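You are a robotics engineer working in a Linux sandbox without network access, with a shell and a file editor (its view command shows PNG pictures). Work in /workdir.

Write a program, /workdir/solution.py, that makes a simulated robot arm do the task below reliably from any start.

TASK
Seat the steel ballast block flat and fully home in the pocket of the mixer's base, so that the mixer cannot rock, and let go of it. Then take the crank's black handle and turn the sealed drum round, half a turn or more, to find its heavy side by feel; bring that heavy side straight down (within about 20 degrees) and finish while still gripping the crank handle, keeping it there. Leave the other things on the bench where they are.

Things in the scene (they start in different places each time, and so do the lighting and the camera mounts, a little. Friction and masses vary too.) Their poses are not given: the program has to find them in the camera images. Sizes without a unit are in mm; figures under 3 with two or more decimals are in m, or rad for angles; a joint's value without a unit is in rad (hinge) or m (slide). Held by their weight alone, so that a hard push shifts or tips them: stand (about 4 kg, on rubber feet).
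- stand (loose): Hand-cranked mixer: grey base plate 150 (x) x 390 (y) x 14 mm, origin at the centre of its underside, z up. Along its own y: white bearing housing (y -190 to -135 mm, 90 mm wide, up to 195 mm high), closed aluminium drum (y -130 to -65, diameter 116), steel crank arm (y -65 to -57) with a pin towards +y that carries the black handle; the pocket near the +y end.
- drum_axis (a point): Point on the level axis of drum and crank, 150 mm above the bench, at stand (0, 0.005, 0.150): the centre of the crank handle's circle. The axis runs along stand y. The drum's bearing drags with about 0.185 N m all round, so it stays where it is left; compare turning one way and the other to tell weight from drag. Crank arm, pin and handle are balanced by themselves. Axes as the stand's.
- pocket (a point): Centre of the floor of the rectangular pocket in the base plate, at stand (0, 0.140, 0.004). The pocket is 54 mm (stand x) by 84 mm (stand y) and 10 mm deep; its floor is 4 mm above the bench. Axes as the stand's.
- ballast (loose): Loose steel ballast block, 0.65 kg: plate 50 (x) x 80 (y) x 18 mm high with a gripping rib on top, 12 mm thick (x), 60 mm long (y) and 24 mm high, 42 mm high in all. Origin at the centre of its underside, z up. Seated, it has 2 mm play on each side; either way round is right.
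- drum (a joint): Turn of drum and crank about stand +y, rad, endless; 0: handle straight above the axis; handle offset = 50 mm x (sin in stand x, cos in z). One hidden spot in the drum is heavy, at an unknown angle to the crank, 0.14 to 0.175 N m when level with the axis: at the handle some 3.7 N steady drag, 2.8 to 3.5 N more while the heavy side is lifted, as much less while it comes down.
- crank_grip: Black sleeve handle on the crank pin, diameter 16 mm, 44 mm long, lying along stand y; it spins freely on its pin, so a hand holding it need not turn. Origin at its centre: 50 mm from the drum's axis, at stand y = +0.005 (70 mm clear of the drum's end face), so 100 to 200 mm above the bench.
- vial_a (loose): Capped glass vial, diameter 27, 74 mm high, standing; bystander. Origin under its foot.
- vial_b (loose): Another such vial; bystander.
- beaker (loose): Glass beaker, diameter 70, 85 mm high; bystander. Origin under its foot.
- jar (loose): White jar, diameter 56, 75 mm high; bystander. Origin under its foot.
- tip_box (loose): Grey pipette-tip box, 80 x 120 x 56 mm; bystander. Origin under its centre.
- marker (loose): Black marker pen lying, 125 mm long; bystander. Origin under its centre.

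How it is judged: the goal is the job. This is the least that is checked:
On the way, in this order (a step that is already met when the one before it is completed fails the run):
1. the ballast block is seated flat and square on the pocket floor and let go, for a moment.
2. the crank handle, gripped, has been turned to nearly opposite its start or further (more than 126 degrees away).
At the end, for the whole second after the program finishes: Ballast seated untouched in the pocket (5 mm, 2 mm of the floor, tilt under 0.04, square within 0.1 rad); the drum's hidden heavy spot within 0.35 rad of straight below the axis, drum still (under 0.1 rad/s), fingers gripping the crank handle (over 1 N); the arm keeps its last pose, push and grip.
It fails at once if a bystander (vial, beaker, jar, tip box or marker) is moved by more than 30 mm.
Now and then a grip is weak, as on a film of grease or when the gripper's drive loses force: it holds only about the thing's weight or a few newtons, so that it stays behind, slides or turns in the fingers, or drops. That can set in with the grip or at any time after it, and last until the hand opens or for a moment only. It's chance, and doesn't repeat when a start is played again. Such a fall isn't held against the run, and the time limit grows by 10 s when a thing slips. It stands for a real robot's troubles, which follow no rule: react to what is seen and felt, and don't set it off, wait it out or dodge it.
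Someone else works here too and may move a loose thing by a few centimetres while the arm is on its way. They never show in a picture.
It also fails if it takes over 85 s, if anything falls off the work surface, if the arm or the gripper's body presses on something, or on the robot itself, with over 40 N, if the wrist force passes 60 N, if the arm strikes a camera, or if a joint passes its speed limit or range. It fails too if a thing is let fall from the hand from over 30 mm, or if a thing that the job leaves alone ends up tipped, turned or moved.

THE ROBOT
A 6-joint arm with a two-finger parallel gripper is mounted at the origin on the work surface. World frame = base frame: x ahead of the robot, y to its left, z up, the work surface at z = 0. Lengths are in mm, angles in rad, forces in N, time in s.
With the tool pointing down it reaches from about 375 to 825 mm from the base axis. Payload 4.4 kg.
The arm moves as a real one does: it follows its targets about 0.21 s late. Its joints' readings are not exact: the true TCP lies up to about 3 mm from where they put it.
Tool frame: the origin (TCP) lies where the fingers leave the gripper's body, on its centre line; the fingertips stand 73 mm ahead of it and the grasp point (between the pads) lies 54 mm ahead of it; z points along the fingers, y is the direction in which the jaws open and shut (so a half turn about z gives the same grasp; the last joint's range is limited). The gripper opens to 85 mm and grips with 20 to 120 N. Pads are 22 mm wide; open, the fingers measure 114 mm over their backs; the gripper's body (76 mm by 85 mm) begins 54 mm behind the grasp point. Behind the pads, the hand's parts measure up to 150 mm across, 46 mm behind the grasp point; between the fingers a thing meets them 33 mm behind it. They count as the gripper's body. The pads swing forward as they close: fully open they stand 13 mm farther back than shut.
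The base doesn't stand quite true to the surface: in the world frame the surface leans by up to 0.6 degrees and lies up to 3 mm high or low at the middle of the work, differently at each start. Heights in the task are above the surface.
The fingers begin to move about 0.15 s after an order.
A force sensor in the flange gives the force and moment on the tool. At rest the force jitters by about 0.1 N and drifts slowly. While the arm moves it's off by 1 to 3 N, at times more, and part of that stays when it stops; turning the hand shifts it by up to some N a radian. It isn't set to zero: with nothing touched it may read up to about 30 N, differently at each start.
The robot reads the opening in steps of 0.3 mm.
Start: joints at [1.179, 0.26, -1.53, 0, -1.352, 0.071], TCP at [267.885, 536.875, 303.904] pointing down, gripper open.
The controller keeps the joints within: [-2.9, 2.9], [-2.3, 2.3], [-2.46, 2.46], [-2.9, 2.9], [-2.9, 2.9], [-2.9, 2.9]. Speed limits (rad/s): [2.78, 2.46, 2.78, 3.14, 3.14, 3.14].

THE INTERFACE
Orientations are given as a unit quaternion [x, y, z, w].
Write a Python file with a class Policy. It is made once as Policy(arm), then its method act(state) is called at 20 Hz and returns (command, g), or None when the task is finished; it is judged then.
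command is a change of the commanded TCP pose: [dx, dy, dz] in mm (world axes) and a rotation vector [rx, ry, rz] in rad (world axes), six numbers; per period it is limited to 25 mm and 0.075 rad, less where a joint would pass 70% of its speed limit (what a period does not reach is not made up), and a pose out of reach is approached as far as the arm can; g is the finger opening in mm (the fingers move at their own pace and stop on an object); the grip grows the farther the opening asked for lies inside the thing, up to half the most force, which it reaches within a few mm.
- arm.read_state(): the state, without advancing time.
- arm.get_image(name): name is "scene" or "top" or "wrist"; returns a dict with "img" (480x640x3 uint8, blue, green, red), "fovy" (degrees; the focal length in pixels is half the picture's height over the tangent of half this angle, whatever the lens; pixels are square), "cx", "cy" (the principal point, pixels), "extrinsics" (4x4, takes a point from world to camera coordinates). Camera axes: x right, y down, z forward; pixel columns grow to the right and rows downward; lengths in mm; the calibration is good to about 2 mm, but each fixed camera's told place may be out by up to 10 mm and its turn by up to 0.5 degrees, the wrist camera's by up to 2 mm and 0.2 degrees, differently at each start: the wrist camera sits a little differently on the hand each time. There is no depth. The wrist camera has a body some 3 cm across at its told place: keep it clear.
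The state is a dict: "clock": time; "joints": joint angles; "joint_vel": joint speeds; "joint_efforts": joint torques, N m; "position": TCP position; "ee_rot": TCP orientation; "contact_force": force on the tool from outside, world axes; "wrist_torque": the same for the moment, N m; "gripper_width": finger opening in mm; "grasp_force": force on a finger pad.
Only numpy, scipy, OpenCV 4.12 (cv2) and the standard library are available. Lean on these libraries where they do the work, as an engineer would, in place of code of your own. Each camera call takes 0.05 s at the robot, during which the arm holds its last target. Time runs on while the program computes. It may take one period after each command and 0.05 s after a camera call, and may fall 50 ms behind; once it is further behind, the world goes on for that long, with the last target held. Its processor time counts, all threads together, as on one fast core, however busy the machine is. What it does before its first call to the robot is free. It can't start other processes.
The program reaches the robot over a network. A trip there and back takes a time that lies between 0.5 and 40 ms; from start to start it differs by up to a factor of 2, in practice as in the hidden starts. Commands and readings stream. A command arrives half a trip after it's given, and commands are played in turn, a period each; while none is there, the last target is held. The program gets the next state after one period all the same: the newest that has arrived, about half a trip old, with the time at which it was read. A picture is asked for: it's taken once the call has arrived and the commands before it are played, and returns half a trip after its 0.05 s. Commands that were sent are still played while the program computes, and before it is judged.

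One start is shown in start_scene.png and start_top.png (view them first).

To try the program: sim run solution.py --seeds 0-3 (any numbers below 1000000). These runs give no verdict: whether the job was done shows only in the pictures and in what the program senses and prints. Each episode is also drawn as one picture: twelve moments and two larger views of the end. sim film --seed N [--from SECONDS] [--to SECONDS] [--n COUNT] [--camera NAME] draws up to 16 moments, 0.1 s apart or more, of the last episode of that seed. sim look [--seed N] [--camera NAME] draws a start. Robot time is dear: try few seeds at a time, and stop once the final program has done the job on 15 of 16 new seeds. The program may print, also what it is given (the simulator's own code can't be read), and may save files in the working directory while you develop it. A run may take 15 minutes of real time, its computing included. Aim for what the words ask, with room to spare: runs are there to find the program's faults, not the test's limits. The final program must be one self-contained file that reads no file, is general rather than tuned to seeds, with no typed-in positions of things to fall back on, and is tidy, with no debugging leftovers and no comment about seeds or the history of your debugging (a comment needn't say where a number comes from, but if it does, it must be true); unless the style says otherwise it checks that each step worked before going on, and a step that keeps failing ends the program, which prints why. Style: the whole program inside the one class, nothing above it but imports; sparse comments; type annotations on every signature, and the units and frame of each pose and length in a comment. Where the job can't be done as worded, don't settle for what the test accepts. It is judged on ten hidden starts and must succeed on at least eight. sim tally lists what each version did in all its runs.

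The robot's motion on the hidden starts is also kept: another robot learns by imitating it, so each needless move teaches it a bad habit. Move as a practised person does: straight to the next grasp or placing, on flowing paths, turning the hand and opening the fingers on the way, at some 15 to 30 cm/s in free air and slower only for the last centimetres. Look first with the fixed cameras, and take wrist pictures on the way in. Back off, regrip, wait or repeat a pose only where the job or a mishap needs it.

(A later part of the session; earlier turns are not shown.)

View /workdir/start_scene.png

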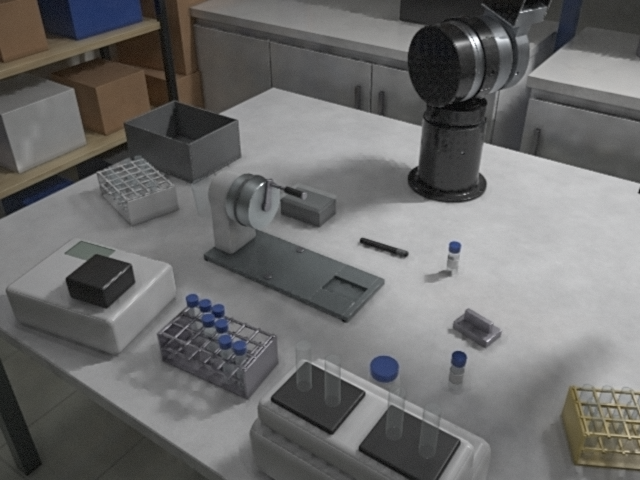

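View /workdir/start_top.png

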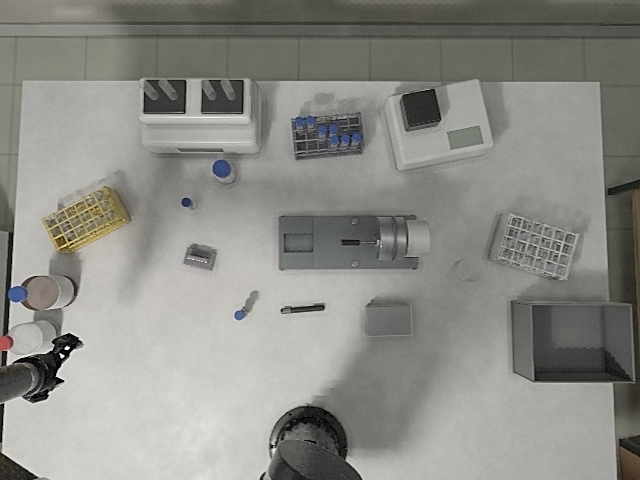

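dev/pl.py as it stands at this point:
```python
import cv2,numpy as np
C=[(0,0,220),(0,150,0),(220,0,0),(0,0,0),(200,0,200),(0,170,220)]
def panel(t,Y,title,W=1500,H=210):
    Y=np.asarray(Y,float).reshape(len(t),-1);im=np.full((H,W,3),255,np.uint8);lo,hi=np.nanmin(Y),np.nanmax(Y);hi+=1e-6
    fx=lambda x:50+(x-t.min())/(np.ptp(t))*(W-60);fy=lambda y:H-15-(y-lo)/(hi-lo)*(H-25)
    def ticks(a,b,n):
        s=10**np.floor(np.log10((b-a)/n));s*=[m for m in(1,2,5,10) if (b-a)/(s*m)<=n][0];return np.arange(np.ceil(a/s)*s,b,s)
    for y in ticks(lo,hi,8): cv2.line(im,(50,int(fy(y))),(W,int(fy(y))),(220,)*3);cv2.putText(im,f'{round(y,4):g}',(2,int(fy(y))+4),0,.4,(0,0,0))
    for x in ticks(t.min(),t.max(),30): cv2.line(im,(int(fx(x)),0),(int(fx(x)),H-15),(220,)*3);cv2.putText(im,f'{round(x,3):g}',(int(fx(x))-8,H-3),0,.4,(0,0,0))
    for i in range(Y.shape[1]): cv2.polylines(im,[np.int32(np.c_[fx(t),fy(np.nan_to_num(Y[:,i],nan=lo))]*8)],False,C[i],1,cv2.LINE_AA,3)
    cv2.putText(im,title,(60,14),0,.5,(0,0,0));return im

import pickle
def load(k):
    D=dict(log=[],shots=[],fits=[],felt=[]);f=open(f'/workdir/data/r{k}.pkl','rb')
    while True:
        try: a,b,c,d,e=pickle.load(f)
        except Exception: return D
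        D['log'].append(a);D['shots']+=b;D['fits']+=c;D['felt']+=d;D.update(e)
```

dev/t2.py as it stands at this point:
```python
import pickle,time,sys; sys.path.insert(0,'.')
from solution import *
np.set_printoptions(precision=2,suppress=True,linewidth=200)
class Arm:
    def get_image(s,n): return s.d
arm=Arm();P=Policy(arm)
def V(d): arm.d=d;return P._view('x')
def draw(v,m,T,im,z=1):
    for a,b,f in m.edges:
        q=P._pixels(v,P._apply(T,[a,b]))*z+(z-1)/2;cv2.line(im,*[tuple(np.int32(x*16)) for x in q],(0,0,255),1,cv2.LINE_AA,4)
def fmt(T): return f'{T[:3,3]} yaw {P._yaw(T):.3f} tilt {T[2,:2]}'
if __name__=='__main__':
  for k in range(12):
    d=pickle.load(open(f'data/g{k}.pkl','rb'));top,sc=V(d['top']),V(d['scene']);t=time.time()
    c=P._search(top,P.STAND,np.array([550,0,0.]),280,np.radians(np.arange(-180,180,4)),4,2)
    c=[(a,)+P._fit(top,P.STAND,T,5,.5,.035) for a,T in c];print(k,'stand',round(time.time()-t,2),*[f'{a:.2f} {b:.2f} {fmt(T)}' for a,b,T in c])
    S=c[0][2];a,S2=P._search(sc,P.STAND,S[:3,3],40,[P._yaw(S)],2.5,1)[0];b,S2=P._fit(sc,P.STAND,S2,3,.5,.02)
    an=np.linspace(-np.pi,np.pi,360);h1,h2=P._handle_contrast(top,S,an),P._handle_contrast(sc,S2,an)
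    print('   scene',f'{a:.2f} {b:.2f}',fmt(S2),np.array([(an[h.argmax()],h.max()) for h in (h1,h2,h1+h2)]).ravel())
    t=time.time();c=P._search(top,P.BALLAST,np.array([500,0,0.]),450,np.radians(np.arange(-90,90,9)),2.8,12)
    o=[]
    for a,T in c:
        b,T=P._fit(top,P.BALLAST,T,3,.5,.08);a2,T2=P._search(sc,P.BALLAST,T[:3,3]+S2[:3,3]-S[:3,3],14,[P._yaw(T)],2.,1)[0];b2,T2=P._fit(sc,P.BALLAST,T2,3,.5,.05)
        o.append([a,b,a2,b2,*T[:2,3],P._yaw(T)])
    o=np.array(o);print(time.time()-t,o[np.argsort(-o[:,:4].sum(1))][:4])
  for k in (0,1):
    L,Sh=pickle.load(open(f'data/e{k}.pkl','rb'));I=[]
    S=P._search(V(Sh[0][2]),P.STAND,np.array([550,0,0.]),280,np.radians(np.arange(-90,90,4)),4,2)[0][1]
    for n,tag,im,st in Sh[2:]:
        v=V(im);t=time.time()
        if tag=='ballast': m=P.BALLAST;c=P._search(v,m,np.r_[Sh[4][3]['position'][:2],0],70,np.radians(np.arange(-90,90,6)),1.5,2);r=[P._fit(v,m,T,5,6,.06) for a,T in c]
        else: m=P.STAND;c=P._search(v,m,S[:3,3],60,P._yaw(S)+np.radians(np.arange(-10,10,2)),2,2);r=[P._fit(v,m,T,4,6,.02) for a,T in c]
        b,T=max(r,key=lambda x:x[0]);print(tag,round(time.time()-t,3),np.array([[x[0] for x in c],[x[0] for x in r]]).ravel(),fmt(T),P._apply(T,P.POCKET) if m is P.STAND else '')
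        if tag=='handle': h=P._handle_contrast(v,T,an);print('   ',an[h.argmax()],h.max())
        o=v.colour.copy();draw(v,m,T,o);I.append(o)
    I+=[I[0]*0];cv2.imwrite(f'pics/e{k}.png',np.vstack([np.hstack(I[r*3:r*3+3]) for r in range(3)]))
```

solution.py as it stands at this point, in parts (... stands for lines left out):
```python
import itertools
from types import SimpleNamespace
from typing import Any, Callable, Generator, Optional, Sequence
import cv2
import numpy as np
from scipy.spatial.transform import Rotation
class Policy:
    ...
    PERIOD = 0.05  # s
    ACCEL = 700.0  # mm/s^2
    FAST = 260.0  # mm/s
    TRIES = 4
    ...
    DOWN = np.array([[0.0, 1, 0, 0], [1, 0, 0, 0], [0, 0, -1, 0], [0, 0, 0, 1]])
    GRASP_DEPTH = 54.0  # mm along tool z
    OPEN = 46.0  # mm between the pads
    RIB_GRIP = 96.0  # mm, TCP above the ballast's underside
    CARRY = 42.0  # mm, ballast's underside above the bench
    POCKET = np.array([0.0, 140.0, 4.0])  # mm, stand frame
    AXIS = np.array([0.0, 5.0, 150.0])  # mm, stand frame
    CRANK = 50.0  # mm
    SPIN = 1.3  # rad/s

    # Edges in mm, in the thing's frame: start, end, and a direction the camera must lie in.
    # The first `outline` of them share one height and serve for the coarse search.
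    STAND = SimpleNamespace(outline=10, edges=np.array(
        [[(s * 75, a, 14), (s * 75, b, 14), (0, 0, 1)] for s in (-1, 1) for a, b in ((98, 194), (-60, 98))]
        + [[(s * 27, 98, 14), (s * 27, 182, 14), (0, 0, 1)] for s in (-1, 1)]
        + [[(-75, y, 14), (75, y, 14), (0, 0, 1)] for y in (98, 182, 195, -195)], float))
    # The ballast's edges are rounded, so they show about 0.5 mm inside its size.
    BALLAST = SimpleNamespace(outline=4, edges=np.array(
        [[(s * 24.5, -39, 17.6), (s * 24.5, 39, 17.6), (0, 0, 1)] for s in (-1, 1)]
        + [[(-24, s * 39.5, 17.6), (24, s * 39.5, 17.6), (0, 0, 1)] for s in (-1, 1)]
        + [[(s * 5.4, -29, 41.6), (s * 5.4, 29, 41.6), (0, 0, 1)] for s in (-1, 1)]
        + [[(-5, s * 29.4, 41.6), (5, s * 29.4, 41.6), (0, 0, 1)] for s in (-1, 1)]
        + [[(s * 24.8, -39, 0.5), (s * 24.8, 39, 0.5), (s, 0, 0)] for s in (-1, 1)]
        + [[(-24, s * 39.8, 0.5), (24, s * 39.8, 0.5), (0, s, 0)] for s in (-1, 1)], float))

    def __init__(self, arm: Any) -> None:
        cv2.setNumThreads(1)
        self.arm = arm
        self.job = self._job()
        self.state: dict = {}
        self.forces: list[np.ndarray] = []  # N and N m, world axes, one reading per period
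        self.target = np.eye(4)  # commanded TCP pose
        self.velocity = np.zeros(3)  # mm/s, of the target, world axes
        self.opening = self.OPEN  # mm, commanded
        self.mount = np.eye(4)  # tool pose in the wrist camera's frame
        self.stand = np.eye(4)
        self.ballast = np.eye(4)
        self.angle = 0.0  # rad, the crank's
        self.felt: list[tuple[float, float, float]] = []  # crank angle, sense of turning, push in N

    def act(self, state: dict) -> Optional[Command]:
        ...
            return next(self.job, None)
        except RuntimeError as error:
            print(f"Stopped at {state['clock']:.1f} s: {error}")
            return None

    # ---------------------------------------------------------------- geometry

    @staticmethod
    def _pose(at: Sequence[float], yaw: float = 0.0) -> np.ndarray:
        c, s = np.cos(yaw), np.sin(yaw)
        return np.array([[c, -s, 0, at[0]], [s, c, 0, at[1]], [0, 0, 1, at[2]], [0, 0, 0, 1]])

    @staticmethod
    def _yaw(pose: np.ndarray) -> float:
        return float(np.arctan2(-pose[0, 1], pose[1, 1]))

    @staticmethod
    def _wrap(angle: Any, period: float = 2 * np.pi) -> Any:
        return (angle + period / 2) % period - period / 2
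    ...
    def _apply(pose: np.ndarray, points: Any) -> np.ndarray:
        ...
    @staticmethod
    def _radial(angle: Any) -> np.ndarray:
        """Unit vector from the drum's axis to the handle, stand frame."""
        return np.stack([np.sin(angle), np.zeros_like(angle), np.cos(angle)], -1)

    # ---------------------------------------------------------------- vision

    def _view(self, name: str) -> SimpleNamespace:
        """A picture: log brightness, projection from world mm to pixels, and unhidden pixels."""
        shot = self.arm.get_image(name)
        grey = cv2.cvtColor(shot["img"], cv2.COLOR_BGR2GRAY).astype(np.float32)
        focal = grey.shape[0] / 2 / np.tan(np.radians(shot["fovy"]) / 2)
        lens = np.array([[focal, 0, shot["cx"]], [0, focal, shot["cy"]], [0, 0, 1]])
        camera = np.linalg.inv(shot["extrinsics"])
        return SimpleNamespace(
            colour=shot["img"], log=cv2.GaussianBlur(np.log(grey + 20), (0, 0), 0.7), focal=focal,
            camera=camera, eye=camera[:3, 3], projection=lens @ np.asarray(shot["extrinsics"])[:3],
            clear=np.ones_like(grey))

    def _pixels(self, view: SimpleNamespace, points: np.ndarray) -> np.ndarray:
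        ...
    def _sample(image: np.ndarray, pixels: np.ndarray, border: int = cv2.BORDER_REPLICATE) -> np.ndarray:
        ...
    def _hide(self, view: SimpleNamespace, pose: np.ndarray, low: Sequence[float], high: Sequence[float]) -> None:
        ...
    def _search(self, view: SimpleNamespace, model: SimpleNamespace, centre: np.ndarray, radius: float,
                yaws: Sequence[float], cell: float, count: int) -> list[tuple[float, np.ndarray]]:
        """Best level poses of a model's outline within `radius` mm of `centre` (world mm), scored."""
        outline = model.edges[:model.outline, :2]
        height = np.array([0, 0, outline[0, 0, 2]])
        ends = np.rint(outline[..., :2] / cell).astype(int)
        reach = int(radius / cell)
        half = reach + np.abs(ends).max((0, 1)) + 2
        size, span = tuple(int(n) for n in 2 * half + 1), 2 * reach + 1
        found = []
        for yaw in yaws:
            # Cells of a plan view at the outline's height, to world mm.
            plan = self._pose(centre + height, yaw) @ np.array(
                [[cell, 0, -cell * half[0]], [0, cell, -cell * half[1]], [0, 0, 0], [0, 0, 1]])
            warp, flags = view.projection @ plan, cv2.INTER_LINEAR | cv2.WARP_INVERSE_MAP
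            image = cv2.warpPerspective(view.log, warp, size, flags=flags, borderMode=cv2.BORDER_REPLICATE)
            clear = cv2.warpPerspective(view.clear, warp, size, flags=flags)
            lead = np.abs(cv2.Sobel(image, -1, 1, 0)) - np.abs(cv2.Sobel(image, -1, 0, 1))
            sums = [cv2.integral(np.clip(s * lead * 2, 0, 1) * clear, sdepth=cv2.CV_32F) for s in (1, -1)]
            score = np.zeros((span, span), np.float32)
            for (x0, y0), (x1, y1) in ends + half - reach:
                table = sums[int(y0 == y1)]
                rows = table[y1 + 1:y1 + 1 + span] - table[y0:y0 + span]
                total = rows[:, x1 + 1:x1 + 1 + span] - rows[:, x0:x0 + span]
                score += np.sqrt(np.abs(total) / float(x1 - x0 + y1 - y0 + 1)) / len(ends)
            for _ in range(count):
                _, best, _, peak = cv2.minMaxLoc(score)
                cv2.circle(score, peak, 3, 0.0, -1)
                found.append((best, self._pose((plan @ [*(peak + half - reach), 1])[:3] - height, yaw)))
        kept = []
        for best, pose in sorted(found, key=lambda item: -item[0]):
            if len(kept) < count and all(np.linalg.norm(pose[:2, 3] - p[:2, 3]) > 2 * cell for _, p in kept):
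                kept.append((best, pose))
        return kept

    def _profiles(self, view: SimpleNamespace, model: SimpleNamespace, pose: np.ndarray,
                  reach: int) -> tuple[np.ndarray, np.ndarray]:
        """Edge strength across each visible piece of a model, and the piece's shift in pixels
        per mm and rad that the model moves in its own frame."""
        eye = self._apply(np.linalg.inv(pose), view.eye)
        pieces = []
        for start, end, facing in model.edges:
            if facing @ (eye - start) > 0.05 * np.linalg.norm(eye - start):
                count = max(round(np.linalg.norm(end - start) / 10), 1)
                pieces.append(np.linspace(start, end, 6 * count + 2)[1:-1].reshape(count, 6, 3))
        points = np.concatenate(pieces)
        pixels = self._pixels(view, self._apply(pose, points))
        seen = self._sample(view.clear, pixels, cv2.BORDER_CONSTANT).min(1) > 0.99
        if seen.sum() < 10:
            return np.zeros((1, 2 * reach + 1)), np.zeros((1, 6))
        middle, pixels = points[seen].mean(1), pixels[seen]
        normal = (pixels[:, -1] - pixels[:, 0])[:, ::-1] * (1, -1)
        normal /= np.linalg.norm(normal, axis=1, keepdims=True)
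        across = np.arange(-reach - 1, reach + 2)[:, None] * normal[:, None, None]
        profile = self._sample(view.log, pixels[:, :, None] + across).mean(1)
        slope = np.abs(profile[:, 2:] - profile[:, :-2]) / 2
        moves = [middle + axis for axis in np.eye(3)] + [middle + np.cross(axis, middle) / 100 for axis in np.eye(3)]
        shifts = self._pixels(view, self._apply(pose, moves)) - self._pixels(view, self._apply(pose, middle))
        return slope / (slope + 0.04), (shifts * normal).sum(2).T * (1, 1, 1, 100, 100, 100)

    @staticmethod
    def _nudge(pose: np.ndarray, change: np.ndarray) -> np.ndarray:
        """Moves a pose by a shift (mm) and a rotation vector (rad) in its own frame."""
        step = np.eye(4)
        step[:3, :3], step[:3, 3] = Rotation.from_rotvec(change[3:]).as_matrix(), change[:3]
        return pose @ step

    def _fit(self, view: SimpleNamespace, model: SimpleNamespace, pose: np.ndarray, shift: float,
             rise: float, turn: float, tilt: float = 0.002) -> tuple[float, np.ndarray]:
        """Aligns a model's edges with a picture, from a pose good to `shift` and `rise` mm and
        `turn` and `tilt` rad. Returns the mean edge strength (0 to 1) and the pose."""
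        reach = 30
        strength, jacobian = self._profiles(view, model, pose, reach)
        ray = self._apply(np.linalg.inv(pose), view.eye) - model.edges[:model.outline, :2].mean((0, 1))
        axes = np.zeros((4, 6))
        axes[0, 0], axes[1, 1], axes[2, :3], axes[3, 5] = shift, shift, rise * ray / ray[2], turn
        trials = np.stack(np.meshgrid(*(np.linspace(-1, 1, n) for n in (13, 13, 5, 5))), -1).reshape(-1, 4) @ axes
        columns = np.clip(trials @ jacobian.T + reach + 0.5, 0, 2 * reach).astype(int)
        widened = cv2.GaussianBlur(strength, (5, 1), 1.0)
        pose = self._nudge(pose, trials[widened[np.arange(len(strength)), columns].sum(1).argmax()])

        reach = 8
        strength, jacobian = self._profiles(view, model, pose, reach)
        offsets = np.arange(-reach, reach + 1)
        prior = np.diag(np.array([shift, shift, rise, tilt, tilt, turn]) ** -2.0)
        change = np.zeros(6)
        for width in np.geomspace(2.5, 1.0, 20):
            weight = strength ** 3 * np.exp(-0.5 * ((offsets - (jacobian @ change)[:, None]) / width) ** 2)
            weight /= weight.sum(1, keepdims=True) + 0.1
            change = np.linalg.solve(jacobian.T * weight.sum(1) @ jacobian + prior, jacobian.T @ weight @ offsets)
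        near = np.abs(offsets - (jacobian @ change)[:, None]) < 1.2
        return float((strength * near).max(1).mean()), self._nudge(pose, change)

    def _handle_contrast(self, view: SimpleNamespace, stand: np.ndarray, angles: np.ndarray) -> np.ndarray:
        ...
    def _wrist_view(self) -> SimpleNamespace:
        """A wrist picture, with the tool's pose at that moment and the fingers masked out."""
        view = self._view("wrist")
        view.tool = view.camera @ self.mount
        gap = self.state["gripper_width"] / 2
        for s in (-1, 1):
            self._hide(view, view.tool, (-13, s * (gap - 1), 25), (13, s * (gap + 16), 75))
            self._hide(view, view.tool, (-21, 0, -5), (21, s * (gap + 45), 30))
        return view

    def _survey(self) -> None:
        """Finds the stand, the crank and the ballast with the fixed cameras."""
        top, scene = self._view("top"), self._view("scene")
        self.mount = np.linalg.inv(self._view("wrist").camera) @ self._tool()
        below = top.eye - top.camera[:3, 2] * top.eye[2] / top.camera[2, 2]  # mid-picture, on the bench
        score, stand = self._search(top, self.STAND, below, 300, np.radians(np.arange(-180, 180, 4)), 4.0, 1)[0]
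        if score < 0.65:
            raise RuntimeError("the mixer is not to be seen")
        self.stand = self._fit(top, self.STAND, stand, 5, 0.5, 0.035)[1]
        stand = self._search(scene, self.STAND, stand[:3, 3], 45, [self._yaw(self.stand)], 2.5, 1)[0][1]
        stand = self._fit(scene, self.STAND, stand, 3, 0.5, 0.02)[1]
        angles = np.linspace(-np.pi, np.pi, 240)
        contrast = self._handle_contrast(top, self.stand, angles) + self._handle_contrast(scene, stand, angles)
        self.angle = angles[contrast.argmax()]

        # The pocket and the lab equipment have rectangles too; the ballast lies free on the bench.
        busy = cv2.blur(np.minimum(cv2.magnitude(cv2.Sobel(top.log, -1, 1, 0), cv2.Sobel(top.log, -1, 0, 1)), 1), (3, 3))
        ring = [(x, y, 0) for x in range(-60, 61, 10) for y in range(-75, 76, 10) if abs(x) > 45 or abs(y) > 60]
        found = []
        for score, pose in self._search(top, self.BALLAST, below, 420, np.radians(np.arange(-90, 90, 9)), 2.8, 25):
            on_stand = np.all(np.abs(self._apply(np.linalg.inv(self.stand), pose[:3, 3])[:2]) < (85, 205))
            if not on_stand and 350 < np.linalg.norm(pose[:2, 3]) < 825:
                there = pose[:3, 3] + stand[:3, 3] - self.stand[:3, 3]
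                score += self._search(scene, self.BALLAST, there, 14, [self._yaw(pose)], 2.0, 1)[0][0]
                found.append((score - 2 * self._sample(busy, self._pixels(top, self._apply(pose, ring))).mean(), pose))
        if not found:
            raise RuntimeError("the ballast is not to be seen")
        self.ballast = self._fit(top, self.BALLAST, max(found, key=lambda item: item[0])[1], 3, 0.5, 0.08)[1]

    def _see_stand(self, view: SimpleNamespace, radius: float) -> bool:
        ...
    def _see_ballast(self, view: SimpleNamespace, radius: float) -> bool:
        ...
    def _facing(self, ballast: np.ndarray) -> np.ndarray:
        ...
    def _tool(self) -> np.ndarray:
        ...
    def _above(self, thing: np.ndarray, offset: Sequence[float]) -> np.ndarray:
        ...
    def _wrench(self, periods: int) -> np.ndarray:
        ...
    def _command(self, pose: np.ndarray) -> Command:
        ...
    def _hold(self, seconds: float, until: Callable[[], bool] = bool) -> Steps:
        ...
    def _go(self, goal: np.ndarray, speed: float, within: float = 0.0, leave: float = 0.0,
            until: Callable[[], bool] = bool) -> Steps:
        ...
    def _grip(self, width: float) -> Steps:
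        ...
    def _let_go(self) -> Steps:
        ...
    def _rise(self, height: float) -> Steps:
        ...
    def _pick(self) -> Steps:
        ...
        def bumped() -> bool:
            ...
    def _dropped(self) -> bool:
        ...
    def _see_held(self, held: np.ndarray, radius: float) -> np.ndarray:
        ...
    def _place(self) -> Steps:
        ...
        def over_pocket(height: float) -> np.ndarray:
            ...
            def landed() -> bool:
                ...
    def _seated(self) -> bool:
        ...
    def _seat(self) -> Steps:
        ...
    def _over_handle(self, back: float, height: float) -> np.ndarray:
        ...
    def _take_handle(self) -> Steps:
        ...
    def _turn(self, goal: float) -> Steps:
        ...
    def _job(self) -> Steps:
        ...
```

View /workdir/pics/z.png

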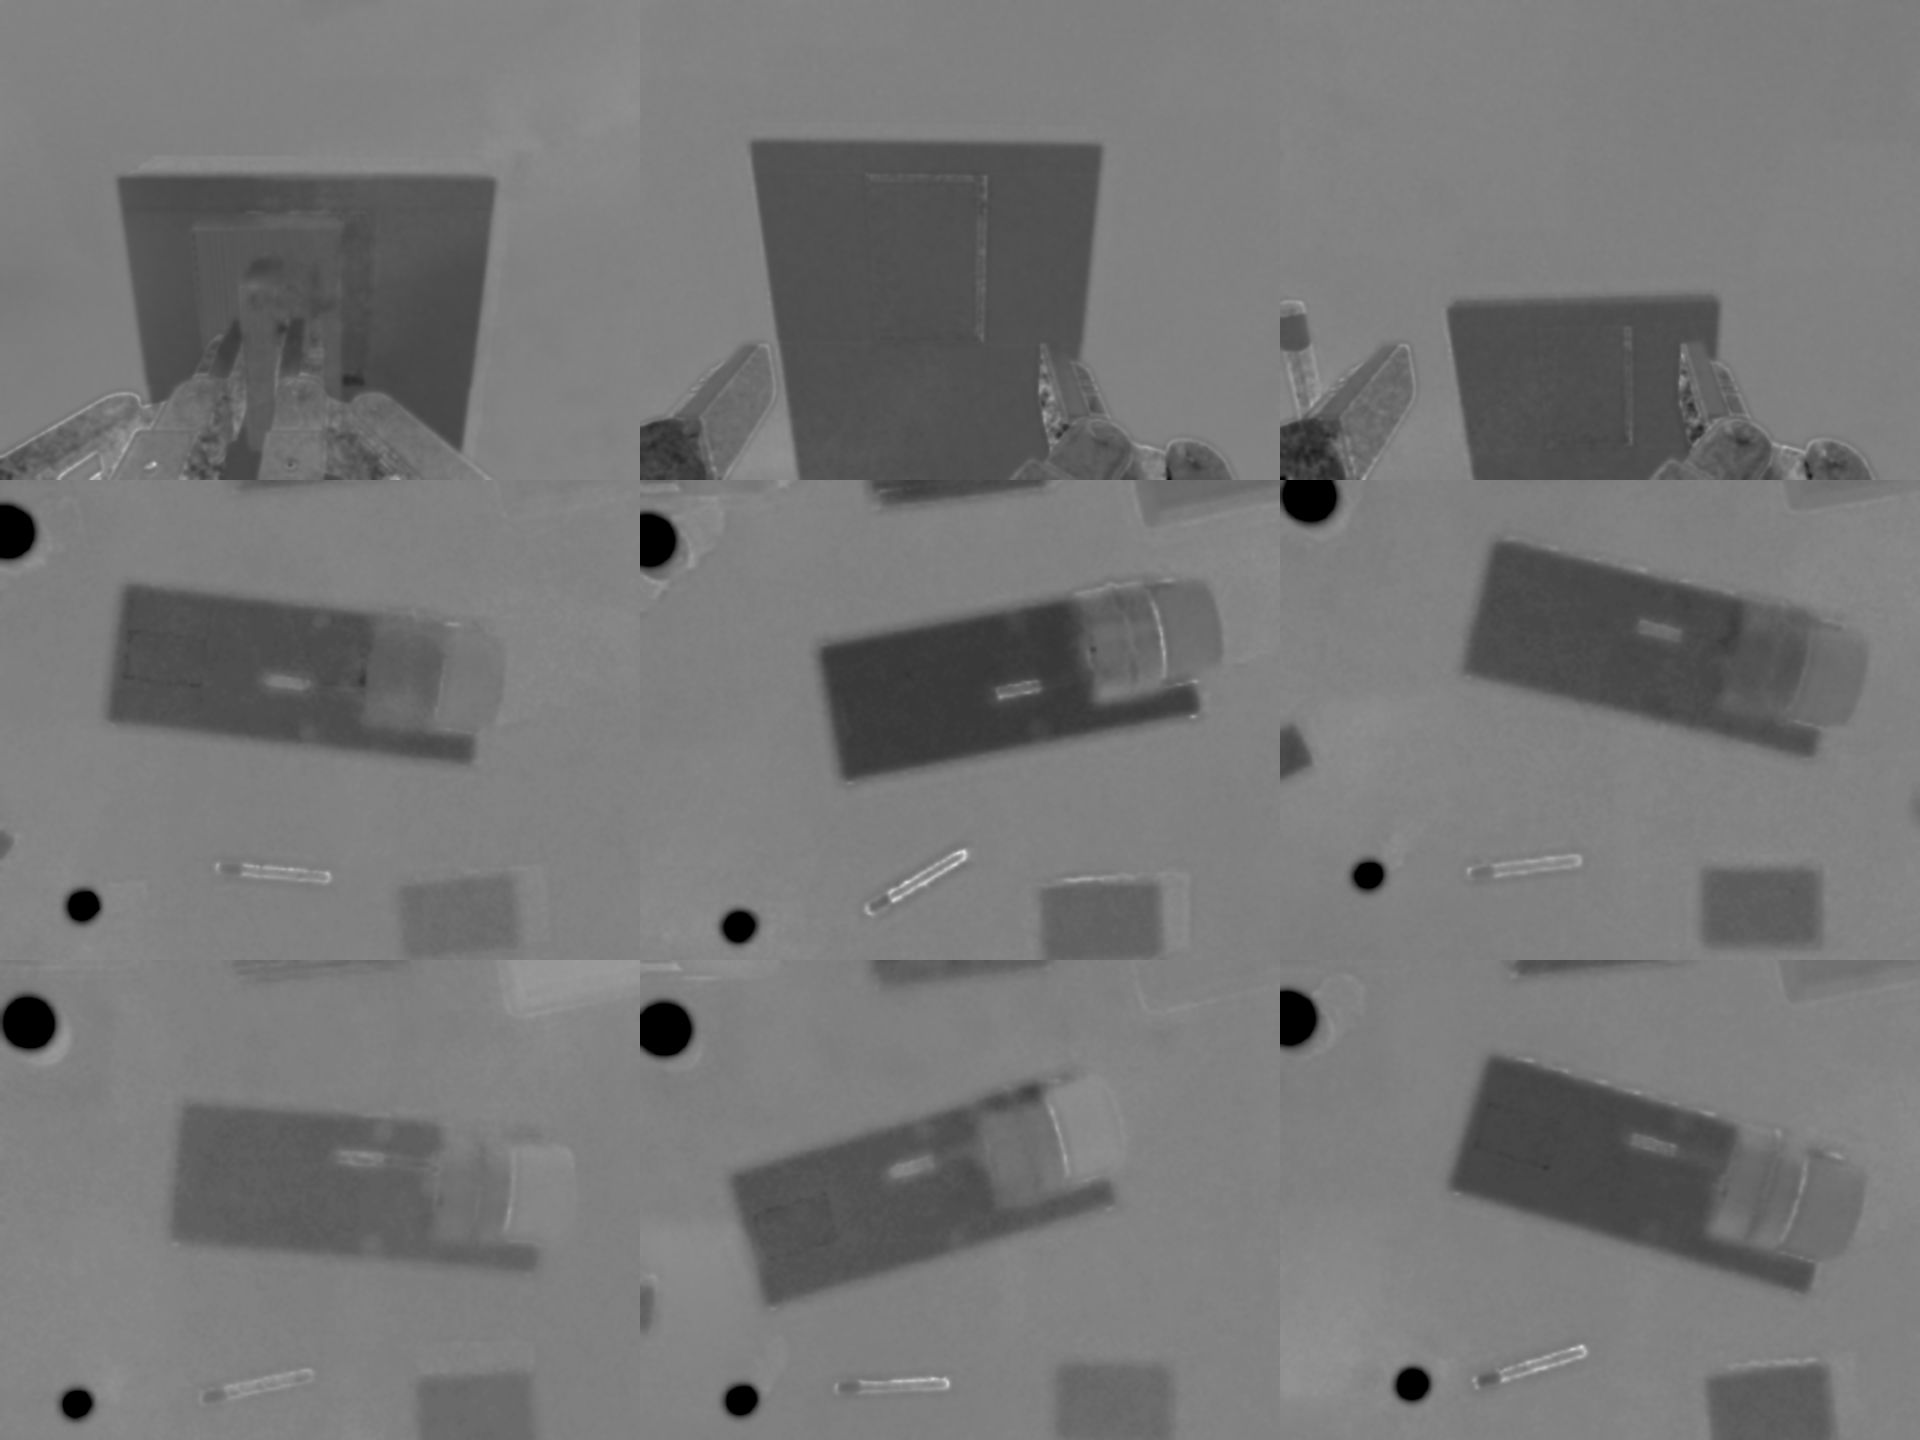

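```bash
cd /workdir; python3 - <<'E'
s=open('solution.py').read()
a=s.index('    # Edges in mm, in the thing');b=s.index('    def __init__')
s=s[:a]+s[b:]
s=s.replace('''        self.job = self._job()
''','''        self.job = self._job()
        self.stand_model = self._model((75, 195), 2, 14, [
            *(((s * 27, 98, 14), (s * 27, 182, 14)) for s in (-1, 1)),
            *(((-75, y, 14), (75, y, 14)) for y in (98, 182))], hidden=-70)
        # The ballast's edges are rounded, so they show a little inside its size.
        self.ballast_model = self._model((24.6, 39.6), 0.4, 17.6, [
            *(((s * 5.3, -29, 41.6), (s * 5.3, 29, 41.6)) for s in (-1, 1)),
            *(((-5, s * 29.3, 41.6), (5, s * 29.3, 41.6)) for s in (-1, 1))], hidden=-40)
''')
s=s.replace('self.STAND','self.stand_model').replace('self.BALLAST','self.ballast_model')
s=s.replace('''    def _view(self, name''','''    @staticmethod
    def _model(half: Sequence[float], low: float, high: float, marks: list, hidden: float) -> SimpleNamespace:
        """Edges of a plate (half sizes, heights) and of the marks on it, in mm in its own frame.

        An edge is a start, an end, the direction it is seen from, and the direction in which the
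        bench shows beside it, if it does. Sides are left out below y = `hidden`. The outline holds
        the edges of the top face as (start, end, outward) for the coarse search.
        """
        x, y, up, none = *half, np.array([0, 0, 1.0]), np.zeros(3)
        sides = [((s * x, max(-y, hidden)), (s * x, y), (s, 0)) for s in (-1, 1)]
        sides += [((-x, s * y), (x, s * y), (0, s)) for s in (-1, 1) if s * y > hidden]
        edges = [(start, end, up, none) for start, end in marks]
        for start, end, (u, v) in sides:
            out = np.array([u, v, 0.0])
            edges += [((*start, high), (*end, high), -out, out), ((*start, high), (*end, high), out, none),
                      ((*start, low), (*end, low), out, out)]
        outline = sides + [(start[:2], end[:2], (0, 0)) for start, end in marks if start[2] == high]
        return SimpleNamespace(edges=np.array(edges, float), outline=np.array(outline, float), height=high)

    def _view(self, name''')
s=s.replace('''        """A picture: log brightness, projection from world mm to pixels, and unhidden pixels."""''','''        """A picture with its projection from world mm to pixels. `log` is its log brightness,
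        `warmth` its red against blue (the bench is warmer than metal, in shadow too), and `clear`
        is 1 where nothing is known to be in the way."""''')
s=s.replace('''        focal = grey''','''        blue, _, red = cv2.split(shot["img"].astype(np.float32) + 5)
        focal = grey''')
s=s.replace("            clear=np.ones_like(grey))","            warmth=cv2.GaussianBlur(np.log(red / blue), (0, 0), 0.7), clear=np.ones_like(grey))")
a=s.index('        outline = model.edges[:model.outline, :2]');b=s.index('            for _ in range(count):')
s=s[:a]+'''        height = np.array([0, 0, model.height])
        ends = np.rint(model.outline[:, :2] / cell).astype(int)
        reach = int(radius / cell)
        half = reach + np.abs(ends).max((0, 1)) + 3
        size, span = tuple(int(n) for n in 2 * half + 1), 2 * reach + 1
        layers = cv2.merge([view.log, view.warmth, view.clear])

        def mean_along(table: np.ndarray, x0: int, y0: int, x1: int, y1: int) -> np.ndarray:
            rows = table[y1 + 1:y1 + 1 + span] - table[y0:y0 + span]
            return np.abs(rows[:, x1 + 1:x1 + 1 + span] - rows[:, x0:x0 + span]) / float(x1 - x0 + y1 - y0 + 1)

        found = []
        for yaw in yaws:
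            # Cells of a plan view at the outline's height, to world mm.
            plan = self._pose(centre + height, yaw) @ np.array(
                [[cell, 0, -cell * half[0]], [0, cell, -cell * half[1]], [0, 0, 0], [0, 0, 1]])
            log, warmth, clear = cv2.split(cv2.warpPerspective(
                layers, view.projection @ plan, size, flags=cv2.INTER_LINEAR | cv2.WARP_INVERSE_MAP))
            clear = cv2.erode(clear, None)
            lead = np.abs(cv2.Sobel(log, -1, 1, 0)) - np.abs(cv2.Sobel(log, -1, 0, 1))
            sharp = [cv2.integral(np.clip(s * lead * 2, 0, 1) * clear, sdepth=cv2.CV_32F) for s in (1, -1)]
            warming = [cv2.Sobel(warmth, -1, 1 - k, k, ksize=5) * clear / 2 for k in (0, 1)]
            score = np.zeros((span, span), np.float32)
            for line, outward in zip((ends + half - reach).reshape(-1, 4), model.outline[:, 2]):
                across = int(line[1] == line[3])
                score += np.sqrt(mean_along(sharp[across], *line))
                if outward.any():
                    rim = np.clip(warming[across] * float(outward[across]), 0, 1)
                    score += mean_along(cv2.integral(rim, sdepth=cv2.CV_32F), *line)
            score /= len(ends)
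'''+s[b:]
a=s.index('        pieces = []');b=s.index('        moves = [')
s=s[:a]+'''        pieces, outwards = [], []
        for start, end, facing, outward in model.edges:
            if facing @ (eye - start) > 0:
                count = max(round(np.linalg.norm(end - start) / 10), 1)
                pieces.append(np.linspace(start, end, 6 * count + 2)[1:-1].reshape(count, 6, 3))
                outwards += [outward] * count
        points = np.concatenate(pieces)
        pixels = self._pixels(view, self._apply(pose, points))
        seen = self._sample(view.clear, pixels, cv2.BORDER_CONSTANT).min(1) > 0.99
        if seen.sum() < 10:
            return np.zeros((1, 2 * reach + 1)), np.zeros((1, 6))
        middle, pixels = points[seen].mean(1), pixels[seen]
        normal = (pixels[:, -1] - pixels[:, 0])[:, ::-1] * (1, -1)
        normal /= np.linalg.norm(normal, axis=1, keepdims=True)
'''+'''        moves = [middle + axis for axis in np.eye(3)] + [middle + np.cross(axis, middle) / 100 for axis in np.eye(3)]
        shifts = self._pixels(view, self._apply(pose, moves)) - self._pixels(view, self._apply(pose, middle))
        jacobian = (shifts * normal).sum(2).T * (1, 1, 1, 100, 100, 100)

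        grid = pixels[:, :, None] + np.arange(-reach, reach + 1)[:, None] * normal[:, None, None]
        slope, warming = (np.gradient(self._sample(layer, grid).mean(1), axis=1) for layer in (view.log, view.warmth))
        slope = np.abs(slope)
        slope = np.maximum(slope - 0.7 * cv2.blur(slope, (11, 1)), 0)  # shadows have soft edges
        warming = np.maximum(warming * np.sign((jacobian[:, :3] * np.array(outwards)[seen]).sum(1, keepdims=True)), 0)
        return slope / (slope + 0.02) + warming / (warming + 0.015), jacobian

'''+s[s.index('    @staticmethod\n    def _nudge'):]
s=s.replace("model.edges[:model.outline, :2].mean((0, 1))","model.edges[:, :2].mean((0, 1))").replace("edge strength (0 to 1)","edge strength")
s=s.replace("(21, s * (gap + 45), 30)","(21, s * (gap + 62), 22)").replace("(-13, s * (gap - 1), 25), (13, s * (gap + 16), 75)","(-13, s * (gap - 1), 20), (13, s * (gap + 16), 75)")
open('solution.py','w').write(s)
for f in ('dev/tail.py','dev/show.py','dev/t2.py'):
    s=open(f).read().replace('.STAND','.stand_model').replace('.BALLAST','.ballast_model').replace("for a,b,f in m.edges:\n","for a,b,f,o in m.edges:\n        if f@(P._apply(np.linalg.inv(T),v.eye)-a)<0: continue\n");open(f,'w').write(s)
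E
cat > dev/t3.py <<'E'
import sys;sys.path.insert(0,'dev')
from t2 import *
from pl import load
D=load(0);P.mount=D['mount']
E=[pickle.load(open(f'data/e{k}.pkl','rb'))[1] for k in (0,1)]
for low in (0,2,4,6,8):
    P.stand_model=P._model((75, 195), low, 14, [*(((s * 27, 98, 14), (s * 27, 182, 14)) for s in (-1, 1)),*(((-75, y, 14), (75, y, 14)) for y in (98, 182))], hidden=-70)
    print('low',low)
    for sh,S in ((E[0][5:9],P._pose((548,-113,0),.049)),(E[1][5:9],P._pose((607,-66,0),-.256)),(D['shots'][5:],P._pose((607,-66,0),-.256))):
        for n,c,d,st in sh:
            arm.d=d;P.state=st;v=P._wrist_view();P.stand=S
            if st['gripper_width']<15:
                h=P.DOWN.copy();h[:3,3]=2,0,92;b=v.tool@h;P._hide(v, b, (-27, -42, -1), (27, 42, 20))
            c=P._search(v,P.stand_model,S[:3,3],60,P._yaw(S)+np.linspace(-.2,.2,9),2,3);r=[P._fit(v,P.stand_model,T,5,4,.025) for a,T in c]
            b,T=max(r,key=lambda x:x[0]);print(np.array([[x[0] for x in c],[x[0] for x in r]]).ravel(),P._apply(T,P.POCKET),round(P._yaw(T),3))
E
export OMP_NUM_THREADS=1; python3 dev/t3.py;python3 dev/t2.py | grep -v '^ \['
```

```text
low 0
[0.59 0.56 0.56 0.78 0.76 0.77] [536.98  32.54   0.73] 0.04
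[0.96 0.84 0.84 0.78 0.78 0.77] [538.07  33.53   1.98] 0.041
[1.16 1.05 0.97 1.   0.99 0.99] [538.17  33.31   1.7 ] 0.044
[1.23 1.07 0.98 1.01 1.01 1.  ] [538.35  33.39   1.42] 0.043
[0.58 0.56 0.54 0.78 0.79 0.79] [646.91  65.97   1.74] -0.254
[0.95 0.89 0.88 0.85 0.84 0.84] [647.92  67.54   3.78] -0.254
[1.22 1.05 1.04 1.   1.   1.  ] [648.1   67.51   2.42] -0.254
[1.29 1.06 1.05 1.01 1.01 1.01] [648.21  67.48   2.46] -0.255
[0.58 0.56 0.55 0.76 0.76 0.77] [647.93  65.99   2.1 ] -0.251
[0.72 0.64 0.63 0.87 0.86 0.85] [647.86  67.64   4.13] -0.254
[0.6  0.57 0.52 0.84 0.82 0.8 ] [647.88  67.62   3.55] -0.252
[0.59 0.54 0.5  0.82 0.67 0.82] [647.88  67.59   3.46] -0.253
[0.57 0.55 0.52 0.81 0.87 0.62] [647.88  67.69   3.51] -0.25
low 2
[0.59 0.56 0.56 0.78 0.77 0.78] [537.12  33.29   1.69] 0.039
[0.96 0.84 0.84 0.78 0.78 0.77] [538.08  33.57   2.01] 0.042
[1.16 1.05 0.97 1.   0.99 0.99] [538.17  33.31   1.7 ] 0.044
[1.23 1.07 0.98 1.01 1.01 1.  ] [538.35  33.39   1.42] 0.043
[0.58 0.56 0.54 0.81 0.81 0.79] [647.63  67.24   3.42] -0.25
[0.95 0.89 0.88 0.84 0.85 0.84] [647.97  67.67   3.95] -0.253
[1.22 1.05 1.04 1.   1.   1.  ] [648.1   67.51   2.42] -0.254
[1.29 1.06 1.05 1.01 1.01 1.01] [648.21  67.48   2.46] -0.255
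[0.58 0.56 0.55 0.8  0.82 0.8 ] [648.1   66.15   1.91] -0.25
[0.72 0.64 0.63 0.89 0.86 0.87] [647.92  67.81   4.14] -0.253
[0.6  0.57 0.52 0.85 0.85 0.8 ] [647.9   67.88   3.7 ] -0.249
[0.59 0.54 0.5  0.86 0.7  0.83] [647.89  67.83   3.53] -0.252
[0.57 0.55 0.52 0.83 0.87 0.62] [648.01  67.89   3.45] -0.249
low 4
[0.59 0.56 0.56 0.78 0.77 0.78] [537.28  33.77   2.25] 0.04
[0.96 0.84 0.84 0.77 0.76 0.76] [538.09  33.48   1.96] 0.043
[1.16 1.05 0.97 1.   0.99 0.99] [538.17  33.31   1.7 ] 0.044
[1.23 1.07 0.98 1.01 1.01 1.  ] [538.35  33.39   1.42] 0.043
[0.58 0.56 0.54 0.79 0.79 0.79] [647.81  68.01   4.16] -0.251
[0.95 0.89 0.88 0.84 0.83 0.84] [648.01  67.83   4.03] -0.253
[1.22 1.05 1.04 1.   1.   1.  ] [648.1   67.51   2.42] -0.254
[1.29 1.06 1.05 1.01 1.01 1.01] [648.21  67.48   2.46] -0.255
[0.58 0.56 0.55 0.8  0.8  0.78] [648.    66.93   2.44] -0.252
[0.72 0.64 0.63 0.87 0.87 0.86] [647.98  68.     4.16] -0.252
[0.6  0.57 0.52 0.85 0.85 0.83] [648.02  68.06   3.53] -0.248
[0.59 0.54 0.5  0.85 0.7  0.83] [647.98  68.07   3.48] -0.25
[0.57 0.55 0.52 0.87 0.87 0.62] [648.01  68.11   3.54] -0.248
low 6
[0.59 0.56 0.56 0.72 0.7  0.72] [537.32  34.06   2.45] 0.04
[0.96 0.84 0.84 0.77 0.76 0.76] [538.09  33.38   1.87] 0.044
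[1.16 1.05 0.97 1.   0.99 0.99] [538.17  33.31   1.7 ] 0.044
[1.23 1.07 0.98 1.01 1.01 1.  ] [538.35  33.39   1.43] 0.043
[0.58 0.56 0.54 0.71 0.65 0.67] [648.48  68.62   4.66] -0.238
[0.95 0.89 0.88 0.81 0.81 0.81] [648.05  67.95   4.27] -0.253
[1.22 1.05 1.04 1.   1.   1.  ] [648.1   67.51   2.42] -0.254
[1.29 1.06 1.05 1.01 1.01 1.01] [648.21  67.48   2.46] -0.255
[0.58 0.56 0.55 0.77 0.78 0.76] [647.89  67.76   2.99] -0.255
[0.72 0.64 0.63 0.87 0.86 0.84] [648.02  68.18   4.14] -0.252
[0.6  0.57 0.52 0.83 0.81 0.82] [648.09  68.2    3.45] -0.248
[0.59 0.54 0.5  0.83 0.61 0.8 ] [648.07  68.28   3.44] -0.251
[0.57 0.55 0.52 0.83 0.83 0.59] [648.09  68.2    3.41] -0.249
low 8
[0.59 0.56 0.56 0.62 0.6  0.6 ] [537.36  34.27   2.58] 0.041
[0.96 0.84 0.84 0.8  0.79 0.79] [538.08  33.34   1.83] 0.042
[1.16 1.05 0.97 1.   0.99 0.99] [538.17  33.31   1.7 ] 0.044
[1.23 1.07 0.98 1.01 1.01 1.  ] [538.35  33.38   1.43] 0.043
[0.58 0.56 0.54 0.67 0.68 0.66] [647.81  66.83   3.08] -0.241
[0.95 0.89 0.88 0.81 0.82 0.8 ] [648.23  68.22   4.33] -0.243
[1.22 1.05 1.04 1.   1.   1.  ] [648.1   67.51   2.42] -0.254
[1.29 1.06 1.05 1.01 1.01 1.01] [648.21  67.49   2.46] -0.255
[0.58 0.56 0.55 0.7  0.7  0.7 ] [647.95  65.82   1.82] -0.254
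[0.72 0.64 0.63 0.84 0.84 0.82] [648.06  68.35   4.14] -0.252
[0.6  0.57 0.52 0.81 0.8  0.76] [648.11  68.11   3.44] -0.246
[0.59 0.54 0.5  0.8  0.58 0.77] [648.09  68.09   3.39] -0.245
[0.57 0.55 0.52 0.8  0.8  0.56] [648.09  67.98   3.44] -0.245
0 stand 0.12 1.22 0.91 [594.85 -98.86   0.67] yaw -0.300 tilt [0. 0.] 1.05 0.91 [594.97 -99.09   0.68] yaw -0.298 tilt [0. 0.]
   scene 1.03 0.83 [ 575.98 -103.95    1.54] yaw -0.285 tilt [-0.  0.] [0.18 0.91 0.11 0.45 0.15 1.31]
0.16759848594665527 [[  1.58   0.99   1.24   0.77 527.89 367.75   0.33]
1 stand 0.11 1.22 0.96 [573.19   7.56  -0.43] yaw 0.269 tilt [0. 0.] 1.09 0.94 [573.04   7.65  -0.43] yaw 0.268 tilt [0. 0.]
   scene 1.02 0.96 [596.27  -0.49  -0.17] yaw 0.281 tilt [ 0. -0.] [2.81 0.77 0.1  0.75 0.1  1.49]
0.15862154960632324 [[  1.33   0.86   1.     0.72 843.14 -36.3   -1.55]
2 stand 0.11 1.22 0.96 [ 548.31 -113.51    0.51] yaw 0.049 tilt [0. 0.] 1.13 0.95 [ 547.98 -113.5     0.53] yaw 0.047 tilt [0. 0.]
   scene 0.99 0.85 [ 557.33 -101.37    0.41] yaw 0.058 tilt [ 0. -0.] [0.27 0.94 0.29 0.83 0.29 1.77]
0.15149855613708496 [[   1.36    0.91    1.15    0.8   442.72  313.8    -0.43]
3 stand 0.11 1.17 0.91 [570.04 -95.02   0.65] yaw -0.247 tilt [0. 0.] 0.97 0.90 [569.86 -95.09   0.17] yaw -0.250 tilt [0. 0.]
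   scene 0.99 0.81 [570.04 -80.11   0.21] yaw -0.234 tilt [0. 0.] [-0.29  0.89 -0.25  0.79 -0.27  1.66]
0.15825200080871582 [[   1.48    0.83    0.67    0.63  880.83 -102.93   -0.06]
4 stand 0.11 1.22 0.90 [607.28 -66.63   0.31] yaw -0.257 tilt [0. 0.] 1.13 0.90 [607.39 -66.61  -0.43] yaw -0.256 tilt [0. 0.]
   scene 1.00 0.83 [607.15 -63.18   0.7 ] yaw -0.246 tilt [-0. -0.] [0.6  0.91 0.53 0.44 0.55 1.3 ]
0.1543426513671875 [[   1.4     0.9     1.13    0.94  493.6   312.1    -0.48]
5 stand 0.11 1.28 0.97 [603.11 -27.55  -0.42] yaw -0.135 tilt [0. 0.] 1.11 0.98 [603.19 -27.52   0.32] yaw -0.134 tilt [0. 0.]
   scene 1.00 0.88 [605.85 -33.     0.17] yaw -0.117 tilt [-0. -0.] [-0.6   0.93 -0.59  0.59 -0.59  1.52]
0.15586161613464355 [[   1.62    1.      1.2     0.87  438.18  316.36   -0.63]
6 stand 0.11 1.07 0.83 [581.22 -95.12  -0.37] yaw -0.067 tilt [0. 0.] 0.99 0.82 [581.44 -95.19  -0.37] yaw -0.066 tilt [0. 0.]
   scene 0.95 0.83 [592.1  -91.61   0.3 ] yaw -0.063 tilt [-0.  0.] [0.25 0.79 0.25 0.59 0.25 1.38]
0.16061115264892578 [[   1.38    0.84    1.06    0.57  622.79  597.72    0.56]
7 stand 0.11 1.23 0.97 [590.44 -16.53   0.5 ] yaw -0.160 tilt [0. 0.] 1.14 0.97 [590.58 -16.3   -0.5 ] yaw -0.161 tilt [0. 0.]
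   scene 1.03 0.83 [580.04 -10.92   0.08] yaw -0.155 tilt [-0.  0.] [0.36 0.85 0.38 0.62 0.38 1.46]
0.15508103370666504 [[  1.32   0.91   0.92   0.57 867.52 -52.66   1.53]
8 stand 0.11 1.19 0.94 [567.1   -5.71   0.33] yaw 0.171 tilt [0. 0.] 1.17 0.95 [567.06  -5.66   0.58] yaw 0.171 tilt [0. 0.]
   scene 0.97 0.87 [579.86  -3.34   0.56] yaw 0.166 tilt [ 0. -0.] [-0.52  0.92 -0.8   0.8  -0.53  1.5 ]
0.15655970573425293 [[  1.66   1.02   1.3    0.81 527.72 309.17  -0.19]
9 stand 0.11 1.27 0.97 [619.31 -95.82  -0.39] yaw 0.164 tilt [0. 0.] 1.00 0.96 [619.59 -96.23   0.61] yaw 0.167 tilt [0. 0.]
   scene 1.10 0.95 [613.24 -87.44   0.11] yaw 0.175 tilt [ 0. -0.] [-0.62  0.95 -0.66  0.87 -0.62  1.81]
0.15285396575927734 [[  1.75   1.04   1.55   0.88 520.33 367.64   0.6 ]
10 stand 0.11 1.24 0.99 [539.05 -70.2   -0.41] yaw -0.277 tilt [0. 0.] 1.13 0.97 [539.22 -70.06  -0.42] yaw -0.276 tilt [0. 0.]
   scene 1.06 0.84 [551.75 -67.94  -0.86] yaw -0.273 tilt [-0. -0.] [0.64 0.87 0.64 0.38 0.64 1.25]
0.16179370880126953 [[  1.35   0.85   1.11   0.78 432.8  359.04  -0.51]
11 stand 0.11 1.22 0.88 [ 614.11 -108.59   -0.4 ] yaw -0.215 tilt [0. 0.] 1.12 0.87 [ 614.03 -108.65   -0.4 ] yaw -0.217 tilt [0. 0.]
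   scene 1.06 0.85 [620.91 -99.59   0.05] yaw -0.206 tilt [0. 0.] [ 0.01  0.82 -0.06  0.6  -0.03  1.35]
0.15287375450134277 [[  1.57   0.83   1.33   0.97 486.04 295.76   0.44]
ballast 0.024 [1.72 1.24 0.98 0.97] [425.09 338.18  -7.47] yaw -0.463 tilt [ 0. -0.] 
ballast 0.025 [1.75 1.16 1.03 0.66] [424.39 338.73  -8.1 ] yaw -0.478 tilt [ 0. -0.] 
ballast 0.025 [1.59 1.15 0.79 0.78] [424.38 339.34  -6.53] yaw -0.461 tilt [-0. -0.] 
pocket 0.021 [0.96 0.96 0.73 0.74] [ 543.14 -106.09   -0.99] yaw 0.041 tilt [ 0. -0.] [537.4   33.8    2.89]
pocket 0.022 [1.07 0.98 0.78 0.78] [ 544.16 -106.34   -2.19] yaw 0.043 tilt [0. 0.] [538.14  33.53   1.83]
handle 0.021 [1.3  1.18 1.03 1.03] [ 544.29 -106.53   -2.65] yaw 0.044 tilt [0. 0.] [538.14  33.33   1.46]
    -0.35878913313978167 0.37366471043787897
handle 0.022 [1.32 1.18 1.02 1.01] [ 544.51 -106.51   -2.54] yaw 0.044 tilt [0. 0.] [538.35  33.35   1.53]
    0.3062834063388373 0.6604813354397265
handle 0.02 [0.76 0.74 1.09 0.63] [ 544.86 -106.82   -3.59] yaw 0.043 tilt [0. 0.] [538.87  33.05   0.45]
    0.3062834063388373 0.8140819445252419
ballast 0.024 [1.74 1.27 0.91 0.91] [494.5  311.38  -2.65] yaw -0.449 tilt [ 0. -0.] 
ballast 0.024 [1.71 1.22 0.97 0.94] [494.07 311.9   -2.72] yaw -0.449 tilt [-0. -0.] 
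ballast 0.024 [1.72 1.21 0.98 0.99] [493.67 312.3   -3.54] yaw -0.455 tilt [ 0. -0.] 
pocket 0.021 [0.99 0.96 0.76 0.75] [613.04 -68.24  -0.25] yaw -0.249 tilt [-0. -0.] [647.5   67.46   3.71]
pocket 0.022 [1.12 1.07 0.82 0.83] [612.85 -67.83   0.05] yaw -0.253 tilt [-0. -0.] [647.96  67.69   4.03]
handle 0.022 [1.29 1.2  0.98 0.98] [612.79 -67.97  -1.72] yaw -0.255 tilt [ 0. -0.] [648.1   67.5    2.27]
    0.7613330386136821 0.26714418720803224
handle 0.021 [1.3  1.23 1.   1.  ] [612.92 -67.99  -1.8 ] yaw -0.255 tilt [-0.  0.] [648.19  67.49   2.26]
    0.5688120403435555 0.3105687559582293
handle 0.021 [0.81 0.8  1.02 0.6 ] [613.22 -68.25  -3.04] yaw -0.254 tilt [-0.  0.] [648.35  67.27   1.  ]
    0.5863139492772036 0.8055139780044556
```

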